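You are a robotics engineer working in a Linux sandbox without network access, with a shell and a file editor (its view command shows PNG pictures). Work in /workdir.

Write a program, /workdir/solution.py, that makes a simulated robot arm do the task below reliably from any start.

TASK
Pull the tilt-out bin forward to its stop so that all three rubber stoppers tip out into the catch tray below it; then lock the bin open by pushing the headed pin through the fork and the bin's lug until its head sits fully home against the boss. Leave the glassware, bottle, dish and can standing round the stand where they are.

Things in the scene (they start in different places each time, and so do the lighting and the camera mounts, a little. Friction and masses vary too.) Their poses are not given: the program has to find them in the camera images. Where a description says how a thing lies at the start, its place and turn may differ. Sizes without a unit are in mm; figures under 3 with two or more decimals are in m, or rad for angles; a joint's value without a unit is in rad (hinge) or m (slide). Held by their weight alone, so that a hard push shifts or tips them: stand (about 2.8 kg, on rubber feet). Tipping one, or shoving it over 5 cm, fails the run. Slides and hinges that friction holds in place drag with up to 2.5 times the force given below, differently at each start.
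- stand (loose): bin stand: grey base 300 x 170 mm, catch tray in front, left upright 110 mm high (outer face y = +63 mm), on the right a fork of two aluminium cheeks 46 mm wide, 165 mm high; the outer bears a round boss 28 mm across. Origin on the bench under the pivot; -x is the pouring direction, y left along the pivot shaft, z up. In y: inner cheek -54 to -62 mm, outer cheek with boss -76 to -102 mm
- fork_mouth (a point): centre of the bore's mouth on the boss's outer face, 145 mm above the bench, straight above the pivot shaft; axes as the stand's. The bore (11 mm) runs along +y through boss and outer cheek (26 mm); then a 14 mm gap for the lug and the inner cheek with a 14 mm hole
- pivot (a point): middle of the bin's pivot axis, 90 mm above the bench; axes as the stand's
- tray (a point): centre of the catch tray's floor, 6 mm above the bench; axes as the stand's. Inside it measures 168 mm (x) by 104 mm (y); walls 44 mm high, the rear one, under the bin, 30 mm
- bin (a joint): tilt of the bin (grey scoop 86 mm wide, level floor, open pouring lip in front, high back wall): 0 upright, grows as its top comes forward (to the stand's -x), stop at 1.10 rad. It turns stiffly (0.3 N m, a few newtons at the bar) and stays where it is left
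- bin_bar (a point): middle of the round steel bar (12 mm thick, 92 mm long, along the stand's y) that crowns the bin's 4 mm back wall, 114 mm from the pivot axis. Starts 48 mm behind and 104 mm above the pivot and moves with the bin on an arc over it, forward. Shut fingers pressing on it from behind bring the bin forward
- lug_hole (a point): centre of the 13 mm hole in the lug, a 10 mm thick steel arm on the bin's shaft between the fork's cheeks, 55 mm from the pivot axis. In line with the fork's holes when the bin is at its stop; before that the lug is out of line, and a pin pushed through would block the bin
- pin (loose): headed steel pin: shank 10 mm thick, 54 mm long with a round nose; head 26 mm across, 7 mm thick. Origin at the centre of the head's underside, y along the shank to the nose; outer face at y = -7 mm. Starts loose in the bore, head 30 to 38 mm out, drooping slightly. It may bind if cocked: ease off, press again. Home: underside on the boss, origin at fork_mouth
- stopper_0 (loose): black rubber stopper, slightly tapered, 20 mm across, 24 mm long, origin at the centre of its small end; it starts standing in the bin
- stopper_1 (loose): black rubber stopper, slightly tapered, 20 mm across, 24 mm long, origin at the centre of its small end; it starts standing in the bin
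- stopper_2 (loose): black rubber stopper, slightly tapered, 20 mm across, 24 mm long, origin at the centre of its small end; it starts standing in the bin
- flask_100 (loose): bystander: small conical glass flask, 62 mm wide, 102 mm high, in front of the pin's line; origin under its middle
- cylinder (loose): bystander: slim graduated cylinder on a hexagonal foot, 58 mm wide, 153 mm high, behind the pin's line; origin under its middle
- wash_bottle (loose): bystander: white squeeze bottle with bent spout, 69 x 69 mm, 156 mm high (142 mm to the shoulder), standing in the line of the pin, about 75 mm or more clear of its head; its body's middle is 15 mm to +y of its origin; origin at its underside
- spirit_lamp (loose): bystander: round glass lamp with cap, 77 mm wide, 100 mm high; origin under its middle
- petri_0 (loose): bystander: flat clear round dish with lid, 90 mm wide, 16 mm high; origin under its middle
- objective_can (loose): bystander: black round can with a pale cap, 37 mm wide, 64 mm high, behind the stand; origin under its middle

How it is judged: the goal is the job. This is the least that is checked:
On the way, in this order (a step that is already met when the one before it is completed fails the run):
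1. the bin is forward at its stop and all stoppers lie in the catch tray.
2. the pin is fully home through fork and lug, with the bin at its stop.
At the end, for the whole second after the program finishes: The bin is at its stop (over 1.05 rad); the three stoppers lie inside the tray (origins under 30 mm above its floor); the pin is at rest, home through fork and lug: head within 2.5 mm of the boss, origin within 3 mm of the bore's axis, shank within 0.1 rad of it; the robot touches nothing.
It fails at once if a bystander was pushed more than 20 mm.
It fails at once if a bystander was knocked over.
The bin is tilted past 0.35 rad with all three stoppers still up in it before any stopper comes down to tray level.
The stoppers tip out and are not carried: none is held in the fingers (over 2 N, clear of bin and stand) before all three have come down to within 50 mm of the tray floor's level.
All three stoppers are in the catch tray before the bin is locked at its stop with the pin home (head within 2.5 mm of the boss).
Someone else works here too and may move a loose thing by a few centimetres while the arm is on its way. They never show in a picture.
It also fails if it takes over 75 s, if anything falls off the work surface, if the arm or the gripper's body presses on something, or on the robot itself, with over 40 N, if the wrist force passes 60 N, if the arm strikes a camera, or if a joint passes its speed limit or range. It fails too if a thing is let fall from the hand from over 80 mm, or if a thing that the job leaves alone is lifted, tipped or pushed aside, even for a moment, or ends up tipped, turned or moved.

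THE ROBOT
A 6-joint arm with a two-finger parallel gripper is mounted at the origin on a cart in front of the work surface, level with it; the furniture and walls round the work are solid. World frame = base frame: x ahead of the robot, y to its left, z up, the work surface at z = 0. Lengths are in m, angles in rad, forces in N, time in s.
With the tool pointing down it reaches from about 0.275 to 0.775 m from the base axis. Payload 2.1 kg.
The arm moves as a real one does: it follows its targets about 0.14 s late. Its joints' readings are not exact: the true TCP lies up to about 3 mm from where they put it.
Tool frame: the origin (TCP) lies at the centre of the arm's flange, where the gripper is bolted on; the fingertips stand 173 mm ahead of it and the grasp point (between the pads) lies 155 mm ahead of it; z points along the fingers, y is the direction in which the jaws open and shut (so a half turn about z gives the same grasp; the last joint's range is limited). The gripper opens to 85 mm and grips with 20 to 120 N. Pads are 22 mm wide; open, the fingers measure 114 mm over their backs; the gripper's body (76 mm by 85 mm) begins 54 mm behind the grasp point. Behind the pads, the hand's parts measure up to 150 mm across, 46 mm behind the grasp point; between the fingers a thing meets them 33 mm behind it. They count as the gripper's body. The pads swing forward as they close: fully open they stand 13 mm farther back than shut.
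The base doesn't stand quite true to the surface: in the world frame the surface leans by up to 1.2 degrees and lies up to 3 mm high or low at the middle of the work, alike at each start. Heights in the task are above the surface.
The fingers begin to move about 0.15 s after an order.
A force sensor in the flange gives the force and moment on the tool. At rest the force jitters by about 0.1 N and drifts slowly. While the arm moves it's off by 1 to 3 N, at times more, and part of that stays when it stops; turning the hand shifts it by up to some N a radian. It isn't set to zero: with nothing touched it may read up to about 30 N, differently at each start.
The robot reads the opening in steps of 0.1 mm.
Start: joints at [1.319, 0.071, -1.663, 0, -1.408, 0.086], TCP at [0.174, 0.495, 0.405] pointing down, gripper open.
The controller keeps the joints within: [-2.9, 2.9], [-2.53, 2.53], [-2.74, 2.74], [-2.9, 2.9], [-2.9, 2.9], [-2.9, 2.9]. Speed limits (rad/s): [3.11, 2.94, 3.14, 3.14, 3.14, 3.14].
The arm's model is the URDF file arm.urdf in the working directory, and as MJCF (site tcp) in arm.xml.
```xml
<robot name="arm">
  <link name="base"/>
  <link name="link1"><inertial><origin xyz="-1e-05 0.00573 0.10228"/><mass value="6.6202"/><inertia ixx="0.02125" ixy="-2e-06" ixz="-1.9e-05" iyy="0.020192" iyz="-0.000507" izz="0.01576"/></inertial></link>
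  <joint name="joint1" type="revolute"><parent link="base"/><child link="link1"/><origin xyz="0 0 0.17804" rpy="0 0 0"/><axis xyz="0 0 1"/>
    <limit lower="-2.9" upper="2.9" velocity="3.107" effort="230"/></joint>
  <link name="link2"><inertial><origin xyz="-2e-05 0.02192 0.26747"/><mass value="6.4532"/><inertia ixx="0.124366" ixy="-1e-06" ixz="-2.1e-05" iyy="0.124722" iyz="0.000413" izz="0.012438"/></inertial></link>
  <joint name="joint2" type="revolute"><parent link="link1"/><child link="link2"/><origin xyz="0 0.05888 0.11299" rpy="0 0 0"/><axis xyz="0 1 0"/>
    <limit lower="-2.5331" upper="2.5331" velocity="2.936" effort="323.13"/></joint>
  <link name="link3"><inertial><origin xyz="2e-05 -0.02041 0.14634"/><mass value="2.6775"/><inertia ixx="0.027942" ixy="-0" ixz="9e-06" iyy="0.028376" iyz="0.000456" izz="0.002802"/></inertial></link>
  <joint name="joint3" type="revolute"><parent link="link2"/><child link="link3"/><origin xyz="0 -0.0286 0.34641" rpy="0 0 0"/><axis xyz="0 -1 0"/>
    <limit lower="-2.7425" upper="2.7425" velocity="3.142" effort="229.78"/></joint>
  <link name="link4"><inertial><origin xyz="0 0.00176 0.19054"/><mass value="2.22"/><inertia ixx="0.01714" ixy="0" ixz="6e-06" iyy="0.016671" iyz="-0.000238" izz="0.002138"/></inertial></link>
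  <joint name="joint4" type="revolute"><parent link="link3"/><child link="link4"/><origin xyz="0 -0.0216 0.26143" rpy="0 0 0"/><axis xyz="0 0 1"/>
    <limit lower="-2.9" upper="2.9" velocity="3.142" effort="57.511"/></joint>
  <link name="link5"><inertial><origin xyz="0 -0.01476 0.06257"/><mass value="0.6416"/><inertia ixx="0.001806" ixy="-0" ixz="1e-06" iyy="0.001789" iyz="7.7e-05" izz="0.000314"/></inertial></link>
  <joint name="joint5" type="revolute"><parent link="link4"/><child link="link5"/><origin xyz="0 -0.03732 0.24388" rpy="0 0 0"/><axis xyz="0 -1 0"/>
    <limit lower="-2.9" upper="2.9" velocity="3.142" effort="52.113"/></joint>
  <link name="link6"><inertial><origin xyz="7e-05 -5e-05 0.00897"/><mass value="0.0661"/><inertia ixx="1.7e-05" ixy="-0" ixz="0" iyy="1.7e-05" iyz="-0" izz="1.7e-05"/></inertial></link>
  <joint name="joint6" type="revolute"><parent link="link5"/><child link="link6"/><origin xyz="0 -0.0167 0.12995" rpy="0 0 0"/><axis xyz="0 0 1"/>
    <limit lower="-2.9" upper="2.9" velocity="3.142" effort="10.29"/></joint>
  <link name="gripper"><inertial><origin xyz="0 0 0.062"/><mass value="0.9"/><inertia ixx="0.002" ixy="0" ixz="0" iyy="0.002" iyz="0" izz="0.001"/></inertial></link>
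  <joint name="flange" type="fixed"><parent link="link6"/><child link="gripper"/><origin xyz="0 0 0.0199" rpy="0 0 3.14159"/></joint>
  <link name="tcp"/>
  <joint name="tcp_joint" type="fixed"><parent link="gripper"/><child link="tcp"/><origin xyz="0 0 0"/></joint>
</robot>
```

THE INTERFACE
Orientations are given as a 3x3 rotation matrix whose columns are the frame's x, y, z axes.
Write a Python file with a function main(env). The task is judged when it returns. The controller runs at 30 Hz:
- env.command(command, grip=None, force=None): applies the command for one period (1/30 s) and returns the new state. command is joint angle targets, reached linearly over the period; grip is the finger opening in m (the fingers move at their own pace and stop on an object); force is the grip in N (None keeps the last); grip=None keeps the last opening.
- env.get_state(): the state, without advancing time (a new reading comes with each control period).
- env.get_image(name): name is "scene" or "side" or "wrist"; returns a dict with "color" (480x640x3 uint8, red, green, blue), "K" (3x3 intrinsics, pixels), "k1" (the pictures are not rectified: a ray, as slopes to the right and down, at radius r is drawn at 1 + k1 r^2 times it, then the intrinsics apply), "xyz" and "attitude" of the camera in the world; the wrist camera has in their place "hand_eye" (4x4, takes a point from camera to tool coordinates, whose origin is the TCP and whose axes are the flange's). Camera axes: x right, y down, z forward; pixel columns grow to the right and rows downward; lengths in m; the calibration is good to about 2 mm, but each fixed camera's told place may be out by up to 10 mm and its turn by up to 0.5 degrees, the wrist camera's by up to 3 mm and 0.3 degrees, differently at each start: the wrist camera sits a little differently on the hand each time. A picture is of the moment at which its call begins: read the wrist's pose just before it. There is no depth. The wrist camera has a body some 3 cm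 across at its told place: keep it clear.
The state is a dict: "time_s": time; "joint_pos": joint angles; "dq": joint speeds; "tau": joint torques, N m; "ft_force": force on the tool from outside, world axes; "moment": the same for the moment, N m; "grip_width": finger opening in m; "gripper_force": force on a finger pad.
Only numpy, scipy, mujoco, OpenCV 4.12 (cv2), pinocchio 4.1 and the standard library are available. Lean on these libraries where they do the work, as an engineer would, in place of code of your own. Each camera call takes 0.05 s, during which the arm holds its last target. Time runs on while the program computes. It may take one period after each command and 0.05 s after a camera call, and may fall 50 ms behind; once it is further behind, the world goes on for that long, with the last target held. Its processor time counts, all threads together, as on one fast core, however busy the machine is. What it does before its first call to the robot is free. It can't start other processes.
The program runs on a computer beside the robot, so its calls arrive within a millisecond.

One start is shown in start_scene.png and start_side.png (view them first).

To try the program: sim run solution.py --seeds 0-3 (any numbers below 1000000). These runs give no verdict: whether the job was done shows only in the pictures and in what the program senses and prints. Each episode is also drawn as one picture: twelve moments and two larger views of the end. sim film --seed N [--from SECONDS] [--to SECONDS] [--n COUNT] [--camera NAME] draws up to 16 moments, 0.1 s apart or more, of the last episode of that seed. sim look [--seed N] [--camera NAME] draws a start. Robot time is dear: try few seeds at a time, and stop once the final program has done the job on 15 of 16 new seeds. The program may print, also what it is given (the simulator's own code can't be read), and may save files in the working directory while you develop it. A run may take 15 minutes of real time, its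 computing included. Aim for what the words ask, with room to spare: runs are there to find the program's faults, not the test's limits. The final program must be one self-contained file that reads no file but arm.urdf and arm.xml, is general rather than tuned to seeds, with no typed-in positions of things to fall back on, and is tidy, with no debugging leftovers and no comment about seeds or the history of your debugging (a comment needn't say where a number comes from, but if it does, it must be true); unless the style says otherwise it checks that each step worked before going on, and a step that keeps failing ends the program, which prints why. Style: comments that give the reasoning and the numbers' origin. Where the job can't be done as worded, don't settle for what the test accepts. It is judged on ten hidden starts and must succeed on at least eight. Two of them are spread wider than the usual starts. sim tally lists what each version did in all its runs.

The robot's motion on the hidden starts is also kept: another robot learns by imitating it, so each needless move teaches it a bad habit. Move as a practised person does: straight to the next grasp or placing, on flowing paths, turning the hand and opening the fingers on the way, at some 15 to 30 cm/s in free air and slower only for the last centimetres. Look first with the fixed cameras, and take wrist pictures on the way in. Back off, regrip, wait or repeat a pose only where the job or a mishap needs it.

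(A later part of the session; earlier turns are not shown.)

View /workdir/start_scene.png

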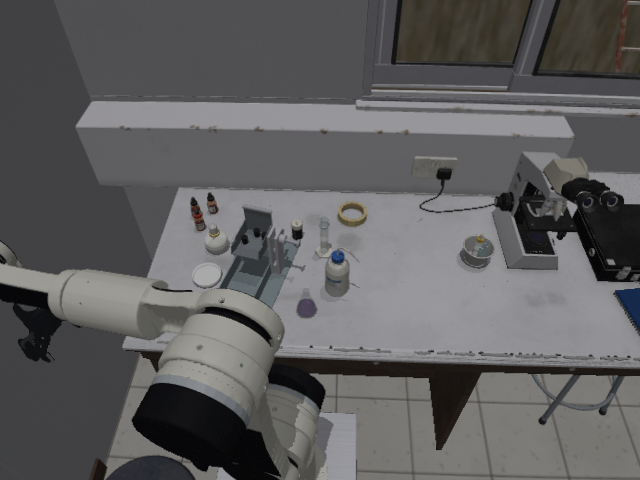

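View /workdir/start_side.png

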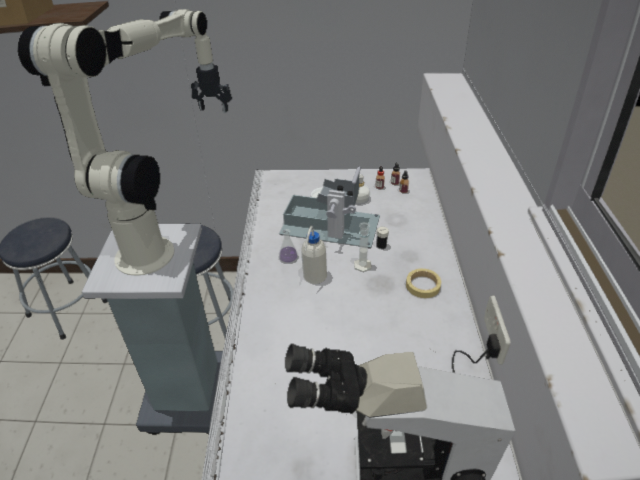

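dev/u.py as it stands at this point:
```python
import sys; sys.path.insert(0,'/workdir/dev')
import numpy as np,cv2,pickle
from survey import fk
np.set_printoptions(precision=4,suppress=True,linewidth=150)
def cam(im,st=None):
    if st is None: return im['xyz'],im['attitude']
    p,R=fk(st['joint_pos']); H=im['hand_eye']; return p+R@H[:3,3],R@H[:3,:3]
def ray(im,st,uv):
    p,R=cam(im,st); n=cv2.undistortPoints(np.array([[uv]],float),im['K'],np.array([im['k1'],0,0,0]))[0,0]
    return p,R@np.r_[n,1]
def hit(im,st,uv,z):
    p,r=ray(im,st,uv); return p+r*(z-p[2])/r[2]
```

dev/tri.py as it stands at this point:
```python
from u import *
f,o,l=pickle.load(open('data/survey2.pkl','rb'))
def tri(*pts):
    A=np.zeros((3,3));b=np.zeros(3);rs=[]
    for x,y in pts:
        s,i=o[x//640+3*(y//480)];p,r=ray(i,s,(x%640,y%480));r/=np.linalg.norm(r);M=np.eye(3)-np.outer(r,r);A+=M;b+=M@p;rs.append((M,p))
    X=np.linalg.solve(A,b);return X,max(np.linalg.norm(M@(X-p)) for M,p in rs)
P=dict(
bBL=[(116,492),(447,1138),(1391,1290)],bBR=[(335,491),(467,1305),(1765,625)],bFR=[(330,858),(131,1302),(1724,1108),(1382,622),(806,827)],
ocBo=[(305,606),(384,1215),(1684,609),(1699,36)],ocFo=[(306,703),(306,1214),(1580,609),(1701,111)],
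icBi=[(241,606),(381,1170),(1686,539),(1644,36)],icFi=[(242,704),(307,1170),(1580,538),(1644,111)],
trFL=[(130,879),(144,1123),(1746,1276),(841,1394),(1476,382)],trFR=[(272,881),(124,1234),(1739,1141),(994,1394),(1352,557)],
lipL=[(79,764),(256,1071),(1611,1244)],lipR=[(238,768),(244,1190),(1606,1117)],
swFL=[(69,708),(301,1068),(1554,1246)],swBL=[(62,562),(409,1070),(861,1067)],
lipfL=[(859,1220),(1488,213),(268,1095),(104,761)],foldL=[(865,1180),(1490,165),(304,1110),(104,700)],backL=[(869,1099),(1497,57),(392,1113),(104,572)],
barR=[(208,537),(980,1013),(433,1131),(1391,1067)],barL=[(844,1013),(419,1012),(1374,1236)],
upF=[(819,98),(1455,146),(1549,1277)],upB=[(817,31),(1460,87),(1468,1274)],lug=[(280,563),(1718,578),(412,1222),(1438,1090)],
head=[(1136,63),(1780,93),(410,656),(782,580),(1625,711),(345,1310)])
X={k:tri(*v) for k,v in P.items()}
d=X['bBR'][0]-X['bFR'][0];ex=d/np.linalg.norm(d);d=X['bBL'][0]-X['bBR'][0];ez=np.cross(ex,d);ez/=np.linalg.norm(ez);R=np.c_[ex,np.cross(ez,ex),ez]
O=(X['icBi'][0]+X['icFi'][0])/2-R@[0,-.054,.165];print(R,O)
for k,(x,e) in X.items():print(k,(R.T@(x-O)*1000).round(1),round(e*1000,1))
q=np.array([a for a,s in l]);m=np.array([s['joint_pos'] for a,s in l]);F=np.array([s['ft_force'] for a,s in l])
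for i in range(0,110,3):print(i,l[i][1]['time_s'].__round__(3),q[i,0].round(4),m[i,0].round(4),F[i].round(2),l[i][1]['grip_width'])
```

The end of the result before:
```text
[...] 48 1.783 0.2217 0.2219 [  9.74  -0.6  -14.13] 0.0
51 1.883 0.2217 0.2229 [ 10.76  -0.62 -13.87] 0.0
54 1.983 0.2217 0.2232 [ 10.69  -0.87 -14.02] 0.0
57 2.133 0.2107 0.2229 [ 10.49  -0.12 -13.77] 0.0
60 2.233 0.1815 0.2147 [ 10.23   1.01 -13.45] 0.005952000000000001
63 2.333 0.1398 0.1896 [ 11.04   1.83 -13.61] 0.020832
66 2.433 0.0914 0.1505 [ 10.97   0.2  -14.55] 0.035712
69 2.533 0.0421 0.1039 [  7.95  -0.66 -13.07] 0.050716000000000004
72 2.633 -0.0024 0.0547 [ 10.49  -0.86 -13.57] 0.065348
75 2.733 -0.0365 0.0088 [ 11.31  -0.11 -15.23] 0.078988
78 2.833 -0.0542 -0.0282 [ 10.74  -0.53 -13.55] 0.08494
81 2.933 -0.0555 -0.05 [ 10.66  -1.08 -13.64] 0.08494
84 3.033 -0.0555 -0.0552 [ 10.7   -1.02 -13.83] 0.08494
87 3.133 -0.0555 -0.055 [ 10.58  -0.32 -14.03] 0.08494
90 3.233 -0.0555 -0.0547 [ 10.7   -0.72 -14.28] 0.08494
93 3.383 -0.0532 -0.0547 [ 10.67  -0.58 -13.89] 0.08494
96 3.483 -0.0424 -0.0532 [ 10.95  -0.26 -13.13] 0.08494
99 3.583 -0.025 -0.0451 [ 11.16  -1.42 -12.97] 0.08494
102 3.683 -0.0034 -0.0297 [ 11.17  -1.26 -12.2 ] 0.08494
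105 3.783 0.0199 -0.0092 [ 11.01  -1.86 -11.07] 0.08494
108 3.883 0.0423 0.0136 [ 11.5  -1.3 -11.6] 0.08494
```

```bash
cd /workdir; cat > dev/vis.py <<'E'
import itertools
from dataclasses import dataclass, replace
import cv2, mujoco, numpy as np
from scipy.spatial.transform import Rotation
cv2.setNumThreads(1)
MM = 1e-3
PIVOT = np.array([0, 0, 90]) * MM
#BEGIN
STAND, BIN, PIN = range(3)
# Boxes: (part, x from, x to, y from, y to, z from, z to), in mm, stand's frame, bin upright.
BOXES = [
    (STAND, -180, 120, -100, 70, 2, 6),       # base plate
    (STAND, -180, -6, 52, 55, 6, 50),         # tray: left, right, front and rear walls
    (STAND, -180, -6, -55, -52, 6, 50),
    (STAND, -180, -177, -52, 52, 6, 50),
    (STAND, -9, -6, -52, 52, 6, 36),
    (STAND, -23, 23, 57, 63, 6, 110),         # left upright
    (STAND, -23, 23, -62, -54, 6, 165),       # inner cheek
    (STAND, -23, 23, -84, -76, 6, 165),       # outer cheek
    (BIN, 46, 50, -43, 43, 94, 190),          # back wall
    (BIN, -32, 46, 40, 43, 94, 140),          # side walls
    (BIN, -32, 46, -43, -40, 94, 140),
    (BIN, -66, 46, -40, 40, 94, 98),          # floor
]
# Cylinders along y: (part, x, z, radius, y from, y to), in mm, pin at home.
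RODS = [
    (STAND, 0, 145, 14, -102, -84),           # boss
    (BIN, 48, 194, 6, -42, 42),               # bar
    (PIN, 0, 145, 13, -109, -102),            # head
    (PIN, 0, 145, 5, -102, -53),              # shank
]


def turn(axis, angle):
    return Rotation.from_euler(axis, angle).as_matrix()


@dataclass
class Pose:
    """The stand in the world, with the bin's tilt and how far the pin's head is off the boss."""
    R: np.ndarray
    t: np.ndarray
    tilt: float = 0.0
    out: float = 34 * MM

    def moved(self, d):
        return Pose(Rotation.from_rotvec(d[3:6]).as_matrix() @ self.R, self.t + d[:3],
                    self.tilt + d[6], self.out + d[7])


class Outline:
    def __init__(self):
        geoms = ["", "", ""]
        rows = []
        for part, *span in BOXES:
            span = np.reshape(span, (3, 2)) * MM
            geoms[part] += self._geom("box", np.ptp(span, axis=1) / 2 - 0.1 * MM, span.mean(axis=1))
            for axis in range(3):
                along = self._spread(*span[axis])
                for corner in itertools.product(*np.delete(span, axis, 0)):
                    rows += [(*np.insert(corner, axis, a), *np.eye(3)[axis], 0, part) for a in along]
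        for part, *size in RODS:
            x, z, r, y0, y1 = np.array(size) * MM
            geoms[part] += self._geom("cylinder", (r - 0.1 * MM, (y1 - y0) / 2 - 0.1 * MM),
                                      (x, (y0 + y1) / 2, z), 'zaxis="0 1 0"')
            rows += [(x, y, z, 0, 1, 0, side * r, part) for y in self._spread(y0, y1, 3 * MM) for side in (-1, 1)]
            if r > 10 * MM:
                rows += [(x + r * np.cos(a), y, z + r * np.sin(a), -np.sin(a), 0, np.cos(a), 0, part)
                         for y in (y0, y1) for a in np.arange(0, 2 * np.pi, np.pi / 12)]
        rows = np.array(rows)
        self.points, self.along, self.radius, self.part = rows[:, :3], rows[:, 3:6], rows[:, 6], rows[:, 7]
        self.model = mujoco.MjModel.from_xml_string(f"""<mujoco><worldbody>{geoms[STAND]}
            <body><joint axis="0 -1 0" pos="0 0 {PIVOT[2]}"/>{geoms[BIN]}</body>
            <body><joint type="slide" axis="0 -1 0"/>{geoms[PIN]}</body></worldbody></mujoco>""")
        self.data = mujoco.MjData(self.model)

    @staticmethod
    def _geom(kind, size, pos, extra=""):
        return f'<geom type="{kind}" size="{" ".join(map(str, size))}" pos="{" ".join(map(str, pos))}" {extra}/>'

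    @staticmethod
    def _spread(a, b, step=6 * MM):
        n = int((b - a) / step)
        return a + (np.arange(n) + 0.5) * (b - a) / max(n, 1)

    def seen_from(self, eye, pose):
        """World points, edge directions and parts of the samples that the stand itself doesn't hide."""
        eye = pose.R.T @ (eye - pose.t)
        points, along = self.points.copy(), self.along.copy()
        on_bin, swing = self.part == BIN, turn("y", -pose.tilt)
        points[on_bin] = (points[on_bin] - PIVOT) @ swing.T + PIVOT
        along[on_bin] = along[on_bin] @ swing.T
        points[self.part == PIN, 1] -= pose.out
        side = np.cross(points - eye, along)
        points += side * (self.radius / np.linalg.norm(side, axis=1))[:, None]
        self.data.qpos[:] = pose.tilt, pose.out
        mujoco.mj_kinematics(self.model, self.data)
        rays = points - eye
        length = np.linalg.norm(rays, axis=1)
        n = len(rays)
        hit = np.empty(n)
        mujoco.mj_multiRay(self.model, self.data, eye, (rays / length[:, None]).ravel(), None, 1, -1,
                           np.empty(n, np.int32), hit, None, n, 10.0)
        free = (hit < 0) | (hit > length - 1 * MM)
        return points[free] @ pose.R.T + pose.t, along[free] @ pose.R.T, self.part[free]


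class View:
    def __init__(self, image, flange=None):
        self.K, self.k1, self.colour = image["K"], image["k1"], image["color"]
        self.on_wrist = flange is not None
        if self.on_wrist:
            (p, R), mount = flange, image["hand_eye"]
            self.eye, self.R = p + R @ mount[:3, 3], R @ mount[:3, :3]
        else:
            self.eye, self.R = image["xyz"], image["attitude"]
        grey = cv2.cvtColor(self.colour, cv2.COLOR_RGB2GRAY).astype(np.float32)
        self.shade = cv2.GaussianBlur(cv2.log(grey + 25), (0, 0), 0.8)

    def project(self, points):
        c = (points - self.eye) @ self.R
        slope = c[..., :2] / np.maximum(c[..., 2:], 0.01)
        r2 = np.minimum(slope[..., :1] ** 2 + slope[..., 1:] ** 2, 1.5)
        return slope * (1 + self.k1 * r2) * self.K[0, 0] + self.K[:2, 2]

    def shows(self, uv):
        u, v = uv[..., 0], uv[..., 1]
        inside = (u > 6) & (u < 633) & (v > 6) & (v < 473)
        if self.on_wrist:
            inside &= v < np.interp(u, (0, 130, 195, 295, 305, 370, 540), (410, 365, 298, 298, 360, 375, 473))
        return inside

    def sample(self, uv):
        return cv2.remap(self.shade, uv.astype(np.float32), None, cv2.INTER_LINEAR, borderMode=cv2.BORDER_REPLICATE)


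def edge_offsets(view, uv, normal, reach):
    steps = np.arange(-reach - 2, reach + 3.0)
    line = uv[:, None] + steps[:, None] * normal[:, None]
    tangent = 1.5 * normal[:, None, ::-1] * (1, -1)
    profile = (view.sample(line - tangent) + view.sample(line) + view.sample(line + tangent)) / 3
    slope = np.abs(profile[:, 2:] - profile[:, :-2]) / 2
    before, here, after = slope[:, :-2], slope[:, 1:-1], slope[:, 2:]
    strength = here ** 2 / (here ** 2 + 0.015 ** 2) * ((here >= before) & (here > after))
    best = np.argmax(strength * np.sqrt(np.minimum(here, 0.1)) * np.exp(-(steps[2:-2] / reach) ** 2), axis=1)
    pick = np.arange(len(uv)), best
    a, b, c = before[pick], here[pick], after[pick]
    return steps[2:-2][best] + np.clip(0.5 * (a - c) / np.minimum(a - 2 * b + c, -1e-6), -0.5, 0.5), strength[pick]


def fit(outline, view, pose, cov, reaches=(8, 6, 4, 3, 2, 2)):
    prior = np.linalg.inv(cov)
    total = np.zeros(8)
    for reach in reaches:
        points, along, part = outline.seen_from(view.eye, pose)
        uv = view.project(points)
        shown = view.shows(uv)
        if shown.sum() < 30:
            return pose, cov, 0.0, 0
        points, along, part, uv = points[shown], along[shown], part[shown], uv[shown]
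        dpix = np.stack([view.project(points + 1e-4 * e) - uv for e in np.eye(3)], axis=2) / 1e-4
        normal = np.einsum("nij,nj->ni", dpix, along)[:, ::-1] * (1, -1)
        normal /= np.linalg.norm(normal, axis=1, keepdims=True)
        g = np.einsum("ni,nij->nj", normal, dpix)
        shaft = -pose.R[:, 1]
        J = np.c_[g, np.cross(points - pose.t, g),
                  (part == BIN) * (np.cross(points - pose.t - pose.R @ PIVOT, g) @ shaft), (part == PIN) * (g @ shaft)]
        offset, strength = edge_offsets(view, uv, normal, reach)
        step = np.zeros(8)
        for _ in range(4):
            weight = strength / (1 + ((offset - J @ step) / (0.4 * reach)) ** 2) / 2.0 ** 2
            information = prior + J.T @ (J * weight[:, None])
            step = np.linalg.solve(information, J.T @ (weight * offset) - prior @ total)
        total += step
        pose = pose.moved(step)
    agree = strength * (np.abs(offset - J @ step) < 1.2)
    return pose, np.linalg.inv(information), agree.mean(), len(agree)
#END
def draw(outline,view,pose,scale=2):
    im=cv2.resize(view.colour[...,::-1],None,fx=scale,fy=scale,interpolation=cv2.INTER_CUBIC)
    im=(255*(im/255.)**.7).astype(np.uint8)
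    p,a,part=outline.seen_from(view.eye,pose); uv=view.project(p)
    for q,s,k in zip(uv,view.shows(uv),part):
        if s: cv2.circle(im,tuple((((q+.5)*scale-.5)*16).astype(int)),20,[(0,0,255),(0,255,0),(255,0,0)][int(k)],-1,cv2.LINE_AA,4)
    return im
E
cat > dev/t1.py <<'E'
from u import *
from vis import *
import time
f,o,l=pickle.load(open('data/survey2.pkl','rb'))
O=Outline();print(len(O.points))
P=Pose(Rotation.from_matrix(np.array([[ 0.9419,0.3356,0.0114],[-0.3358,0.9417,0.0193],[-0.0043,-0.022,0.9997]])).as_matrix(),np.array([0.6204,-0.1052,-0.0071]),0,.031)
cov=np.diag(np.array([.005,.005,.004,.01,.01,.02,.002,.004])**2)
ims=[]
for s,i in o:
    t=time.time();v=View(i,fk(s['joint_pos']));p,c,a,n=fit(O,v,P,cov);t=time.time()-t
    print(p.t+p.R@[0,0,.145],Rotation.from_matrix(p.R).as_euler('xyz'),round(p.out,4),round(a,2),n,round(t,3));ims.append(draw(O,v,p))
cv2.imwrite('/tmp/z.png',cv2.vconcat([cv2.hconcat([ims[3][:,:960],ims[6][:,160:1120]]),cv2.hconcat([ims[7][:,160:1120],ims[8][:,100:1060]])]))
E
python -c "import mujoco;print(mujoco.__version__, mujoco.mj_multiRay.__doc__)"; python dev/t1.py
```

View /tmp/z.png

```text
3.10.0 mj_multiRay(m: mujoco._structs.MjModel, d: mujoco._structs.MjData, pnt: typing.Annotated[numpy.typing.NDArray[numpy.float64], "[3, 1]"], vec: typing.Annotated[numpy.typing.NDArray[numpy.float64], "[m, 1]"], geomgroup: typing.Annotated[numpy.typing.NDArray[numpy.uint8], "[6, 1]"] | None, flg_static: bool, bodyexclude: typing.SupportsInt | typing.SupportsIndex, geomid: typing.Annotated[numpy.typing.NDArray[numpy.int32], "[m, 1]", "flags.writeable"], dist: typing.Annotated[numpy.typing.NDArray[numpy.float64], "[m, 1]", "flags.writeable"], normal: typing.Annotated[numpy.typing.NDArray[numpy.float64], "[m, 1]", "flags.writeable"] | None, nray: typing.SupportsInt | typing.SupportsIndex, cutoff: typing.SupportsFloat | typing.SupportsIndex) -> None

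Intersect multiple rays emanating from a single point, compute normals if given. Similar semantics to mj_ray, but vec, normal and dist are arrays. Geoms further than cutoff are ignored.

1748
[ 0.6191 -0.0994  0.1387] [-0.0268  0.0036 -0.3449] 0.031 0.49 496 0.054
[ 0.6199 -0.1002  0.1389] [-0.0094  0.004  -0.3399] 0.0311 0.54 710 0.026
[ 0.6192 -0.1014  0.1414] [-0.016  -0.0101 -0.3459] 0.0293 0.54 714 0.027
[ 0.6207 -0.1009  0.1416] [-0.023   0.0106 -0.3436] 0.0309 0.52 644 0.025
[ 0.6215 -0.1001  0.1397] [-0.0299  0.0112 -0.3364] 0.0341 0.49 482 0.025
[ 0.6227 -0.1032  0.1407] [-0.0224  0.0098 -0.3451] 0.0311 0.49 453 0.023
[ 0.625  -0.1038  0.1413] [-0.0259  0.0074 -0.3522] 0.0332 0.52 699 0.025
[ 0.6195 -0.1013  0.1392] [-0.0135 -0.0035 -0.3408] 0.0303 0.56 730 0.027
[ 0.6217 -0.1003  0.1395] [-0.0223 -0.0009 -0.3458] 0.0281 0.61 737 0.026
[ 0.6162 -0.0997  0.137 ] [-0.0248 -0.0018 -0.32  ] 0.031 0.78 142 0.02
```

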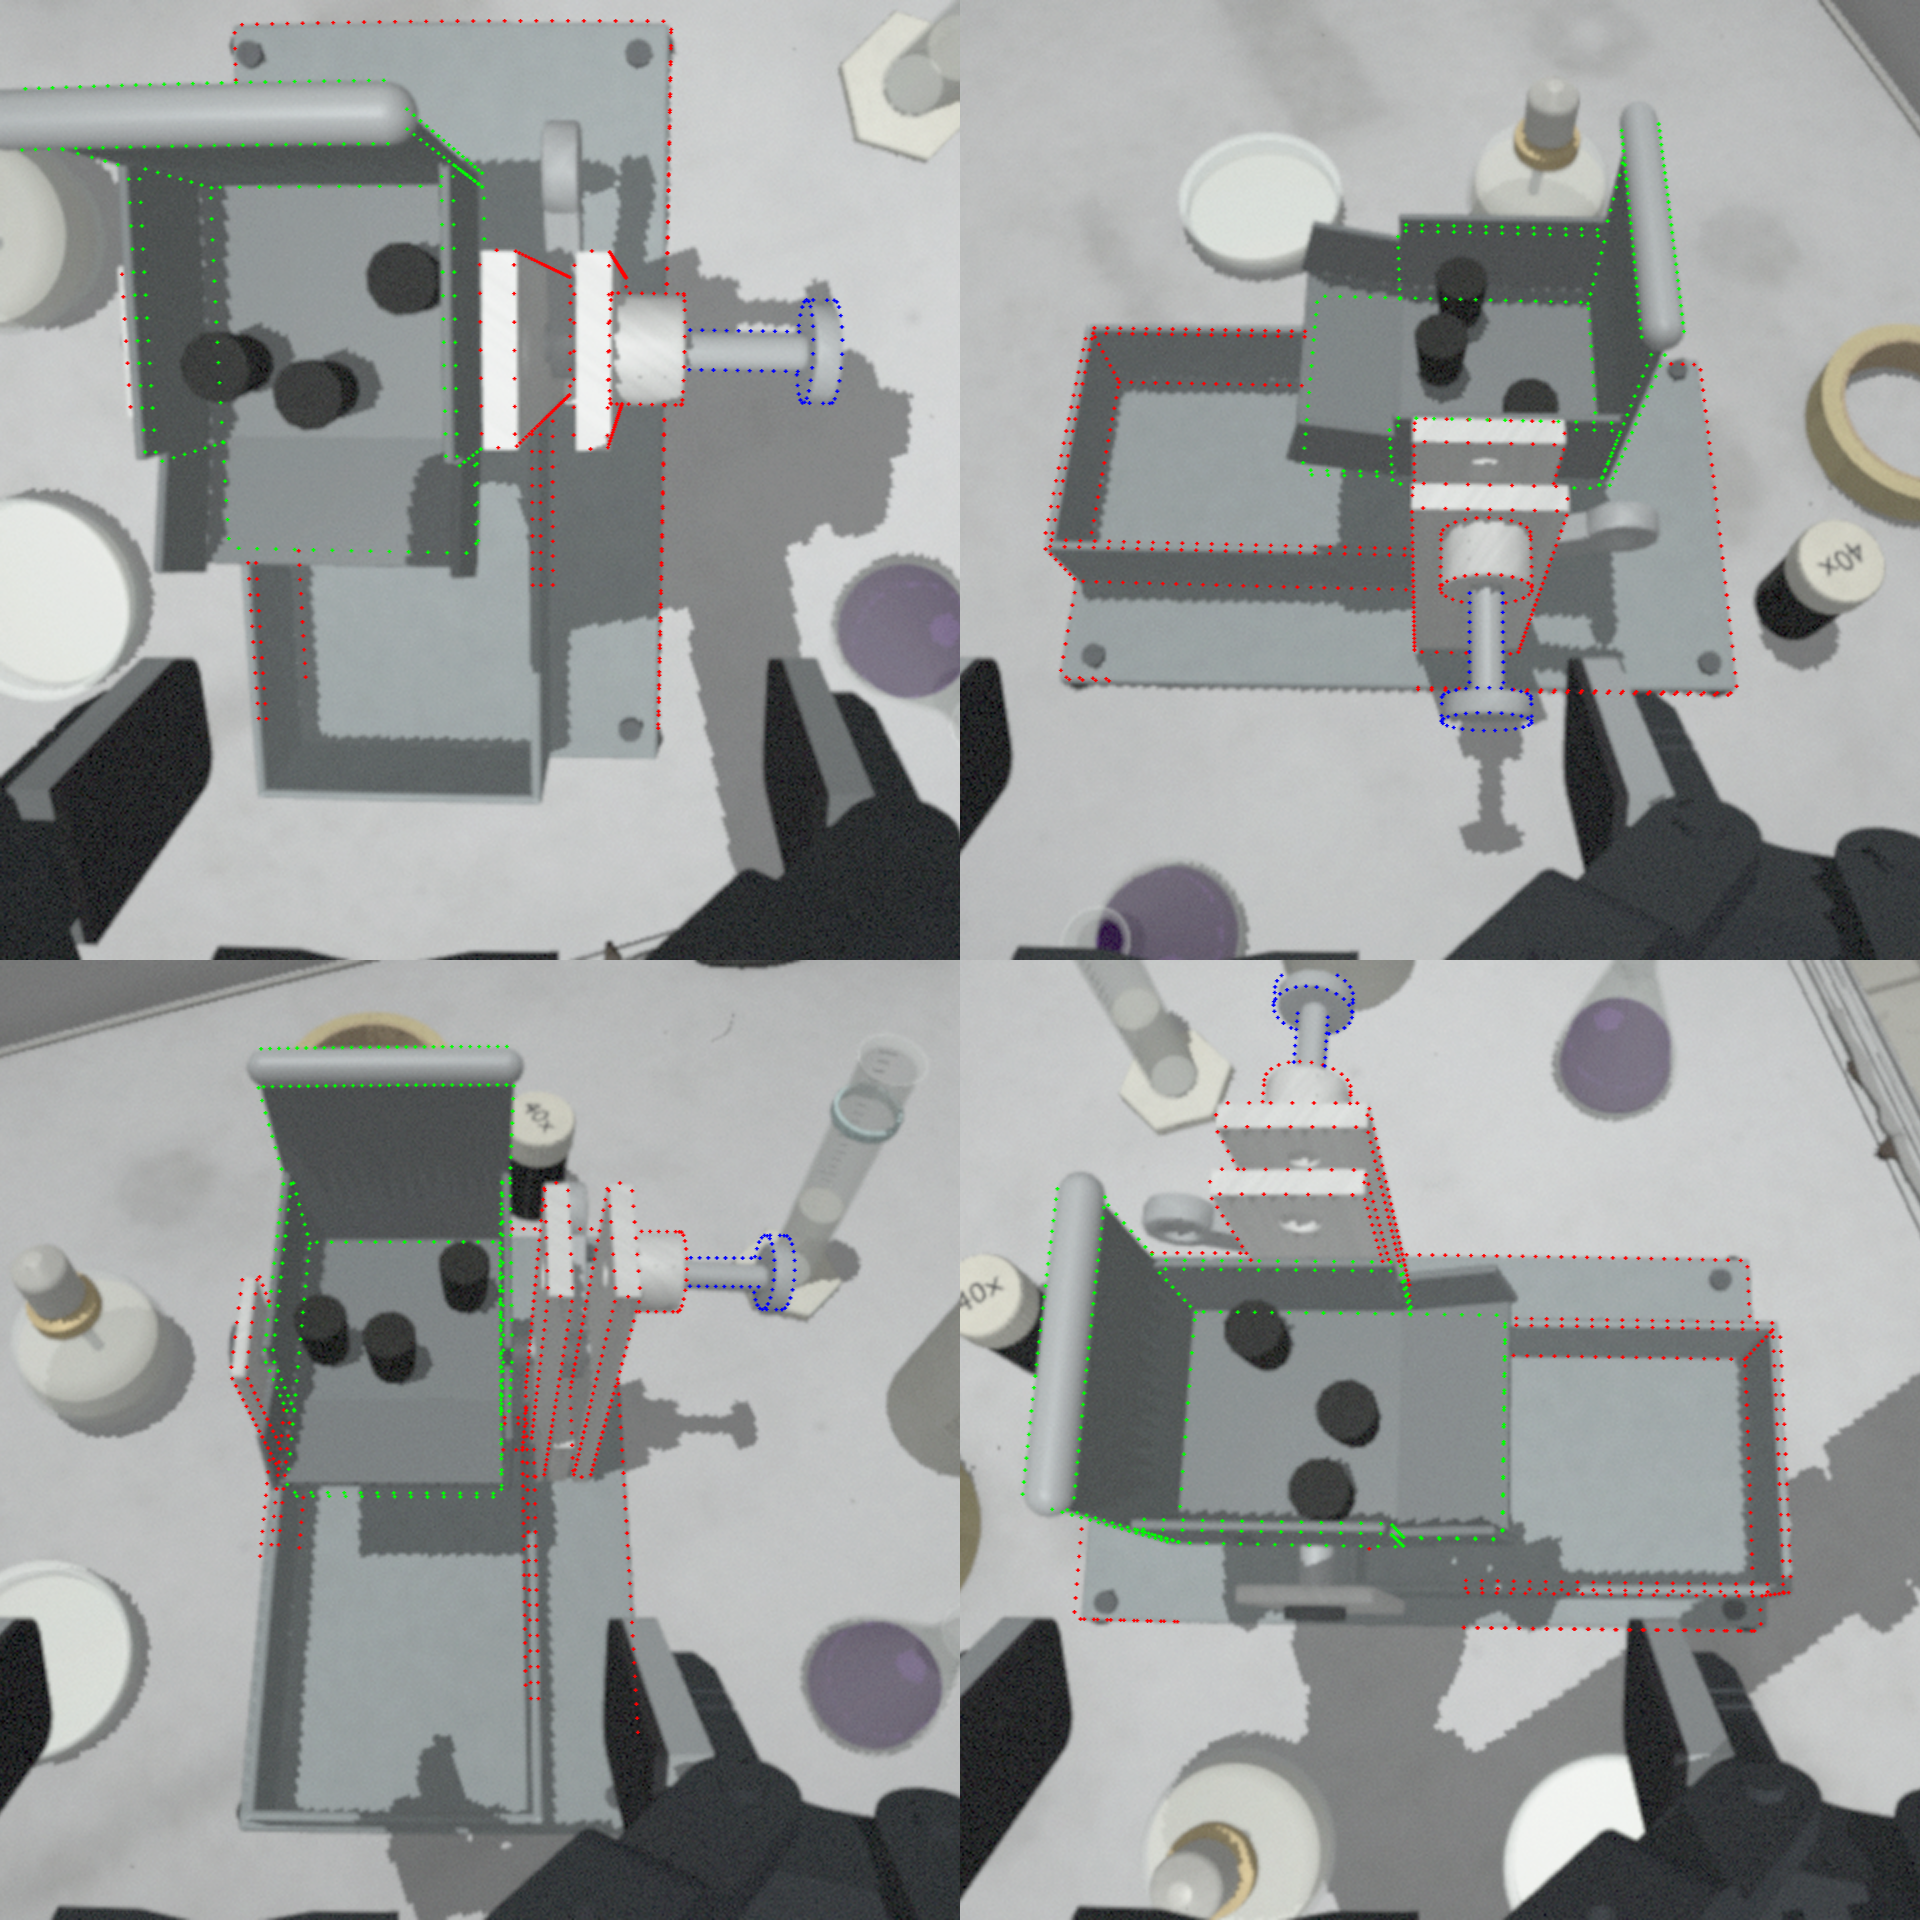

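```bash
cd /workdir; python - <<'E'
s=open('dev/vis.py').read()
a=s.index("        for part, *span in BOXES:"); b=s.index("        for part, *size in RODS:")
s=s[:a]+'''        for boxes, pitch, origin in ((BOXES, 0, np.zeros(3)), (LIP_BOXES, LIP_RISE, LIP_FOLD)):
            R = turn("y", pitch)
            for part, *span in boxes:
                span = np.reshape(span, (3, 2)) * MM
                geoms[part] += self._geom("box", np.ptp(span, axis=1) / 2 - 0.1 * MM,
                                          origin + R @ span.mean(axis=1), f'euler="0 {np.degrees(pitch)} 0"')
                for axis in range(3):
                    for corner in itertools.product(*np.delete(span, axis, 0)):
                        rows += [(*(origin + R @ np.insert(corner, axis, a)), *R[:, axis], 0, part)
                                 for a in self._spread(*span[axis])]
'''+s[b:]
s=s.replace("# Cylinders","LIP_FOLD, LIP_RISE = np.array([-31,0,96])*MM, .25\nLIP_BOXES=[]\n# Cylinders")
open('dev/vis.py','w').write(s)
E
cat > dev/t2.py <<'E'
from u import *
import vis
from vis import *
f,o,l=pickle.load(open('data/survey2.pkl','rb'))
g=dict(bx0=-180,bx1=120,by0=-100,by1=70,bz=2,tx=-178,tw=3,tz=50,uw=23,ut=57,bi=43,bo=46,fz=96,sz=141,sx=-32,wx=46,lx=-31,la=.25,ll=37,lh=22,ww=43)
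def build(g):
    globals().update(g)
    vis.BOXES=[(0,bx0,bx1,by0,by1,bz,6),(0,tx-tw,tx+168+tw,52,52+tw,6,tz),(0,tx-tw,tx+168+tw,-52-tw,-52,6,tz),(0,tx-tw,tx,-52,52,6,tz),(0,tx+168,tx+168+tw,-52,52,6,tz-14),
    (0,-uw,uw,ut,63,6,110),(0,-23,23,-62,-54,6,165),(0,-23,23,-84,-76,6,165),(1,wx,wx+4,-ww,ww,fz-3,190),(1,sx,wx,bi,bo,fz-3,sz),(1,sx,wx,-bo,-bi,fz-3,sz),(1,lx,wx,-bi,bi,fz-3,fz)]
    vis.LIP_FOLD=np.array([lx,0,fz])*MM;vis.LIP_RISE=la
    vis.LIP_BOXES=[(1,-ll,0,-bi,bi,-3,0),(1,-ll,0,bi,bo,-3,lh),(1,-ll,0,-bo,-bi,-3,lh)]
    return Outline()
P=Pose(Rotation.from_euler('xyz',[-.021,.006,-.343]).as_matrix(),np.array([0.6204,-0.1042,-0.005]),0,.031)
cov=np.diag(np.array([.005,.005,.004,.01,.01,.02,.002,.004])**2)
V=[View(i,fk(s['joint_pos'])) for s,i in o[:9]]
def score(O,Ps):
    t=0
    for v,p in zip(V,Ps):
        x,a,_=O.seen_from(v.eye,p);uv=v.project(x);k=v.shows(uv);n=(v.project(x+a*1e-4)-uv)[:,::-1]*(1,-1);n/=np.linalg.norm(n,axis=1)[:,None]
        d=np.abs(v.sample((uv+n)[k][None])-v.sample((uv-n)[k][None]))/2;t+=(d/(d+.04)-.25).sum()
    return t
Ps=[P]*9
for it in range(3):
    O=build(g);Ps=[fit(O,v,p,cov)[0] for v,p in zip(V,Ps)];print([round(fit(O,v,p,cov)[2],2) for v,p in zip(V,Ps)])
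    for k in g:
        c=[g[k]+d*(.03 if k=='la' else 1) for d in (0,-3,-2,-1,1,2,3)]
        if k=='tw':c=[2,3,4]
        if k=='bz':c=[0,1,2,3]
        g[k]=c[np.argmax([score(build({**g,k:x}),Ps) for x in c])]
    print(g)
O=build(g);ims=[draw(O,v,p) for v,p in zip(V,Ps)]
for p in Ps:print(p.t+p.R@[0,0,.145],Rotation.from_matrix(p.R).as_euler('xyz'),round(p.out,4))
cv2.imwrite('/tmp/z.png',cv2.vconcat([cv2.hconcat([ims[3][:,:960],ims[6][:,160:1120]]),cv2.hconcat([ims[7][:,160:1120],ims[8][:,100:1060]])]))
E
time python dev/t2.py
```

View /tmp/z.png

```text
[np.float32(0.45), np.float32(0.53), np.float32(0.48), np.float32(0.51), np.float32(0.49), np.float32(0.53), np.float32(0.5), np.float32(0.51), np.float32(0.53)]
Traceback (most recent call last):
  File "/workdir/dev/t2.py", line 29, in <module>
    g[k]=c[np.argmax([score(build({**g,k:x}),Ps) for x in c])]
                            ~~~~~^^^^^^^^^^^
  File "/workdir/dev/t2.py", line 12, in build
    return Outline()
  File "/workdir/dev/vis.py", line 77, in __init__
    self.model = mujoco.MjModel.from_xml_string(f"""<mujoco><worldbody>{geoms[STAND]}
                 ~~~~~~~~~~~~~~~~~~~~~~~~~~~~~~^^^^^^^^^^^^^^^^^^^^^^^^^^^^^^^^^^^^^^
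ValueError: Error: size 1 must be positive in geom
Element name '', id 10, line 2

real	0m11.260s
user	0m11.584s
sys	0m0.292s
```

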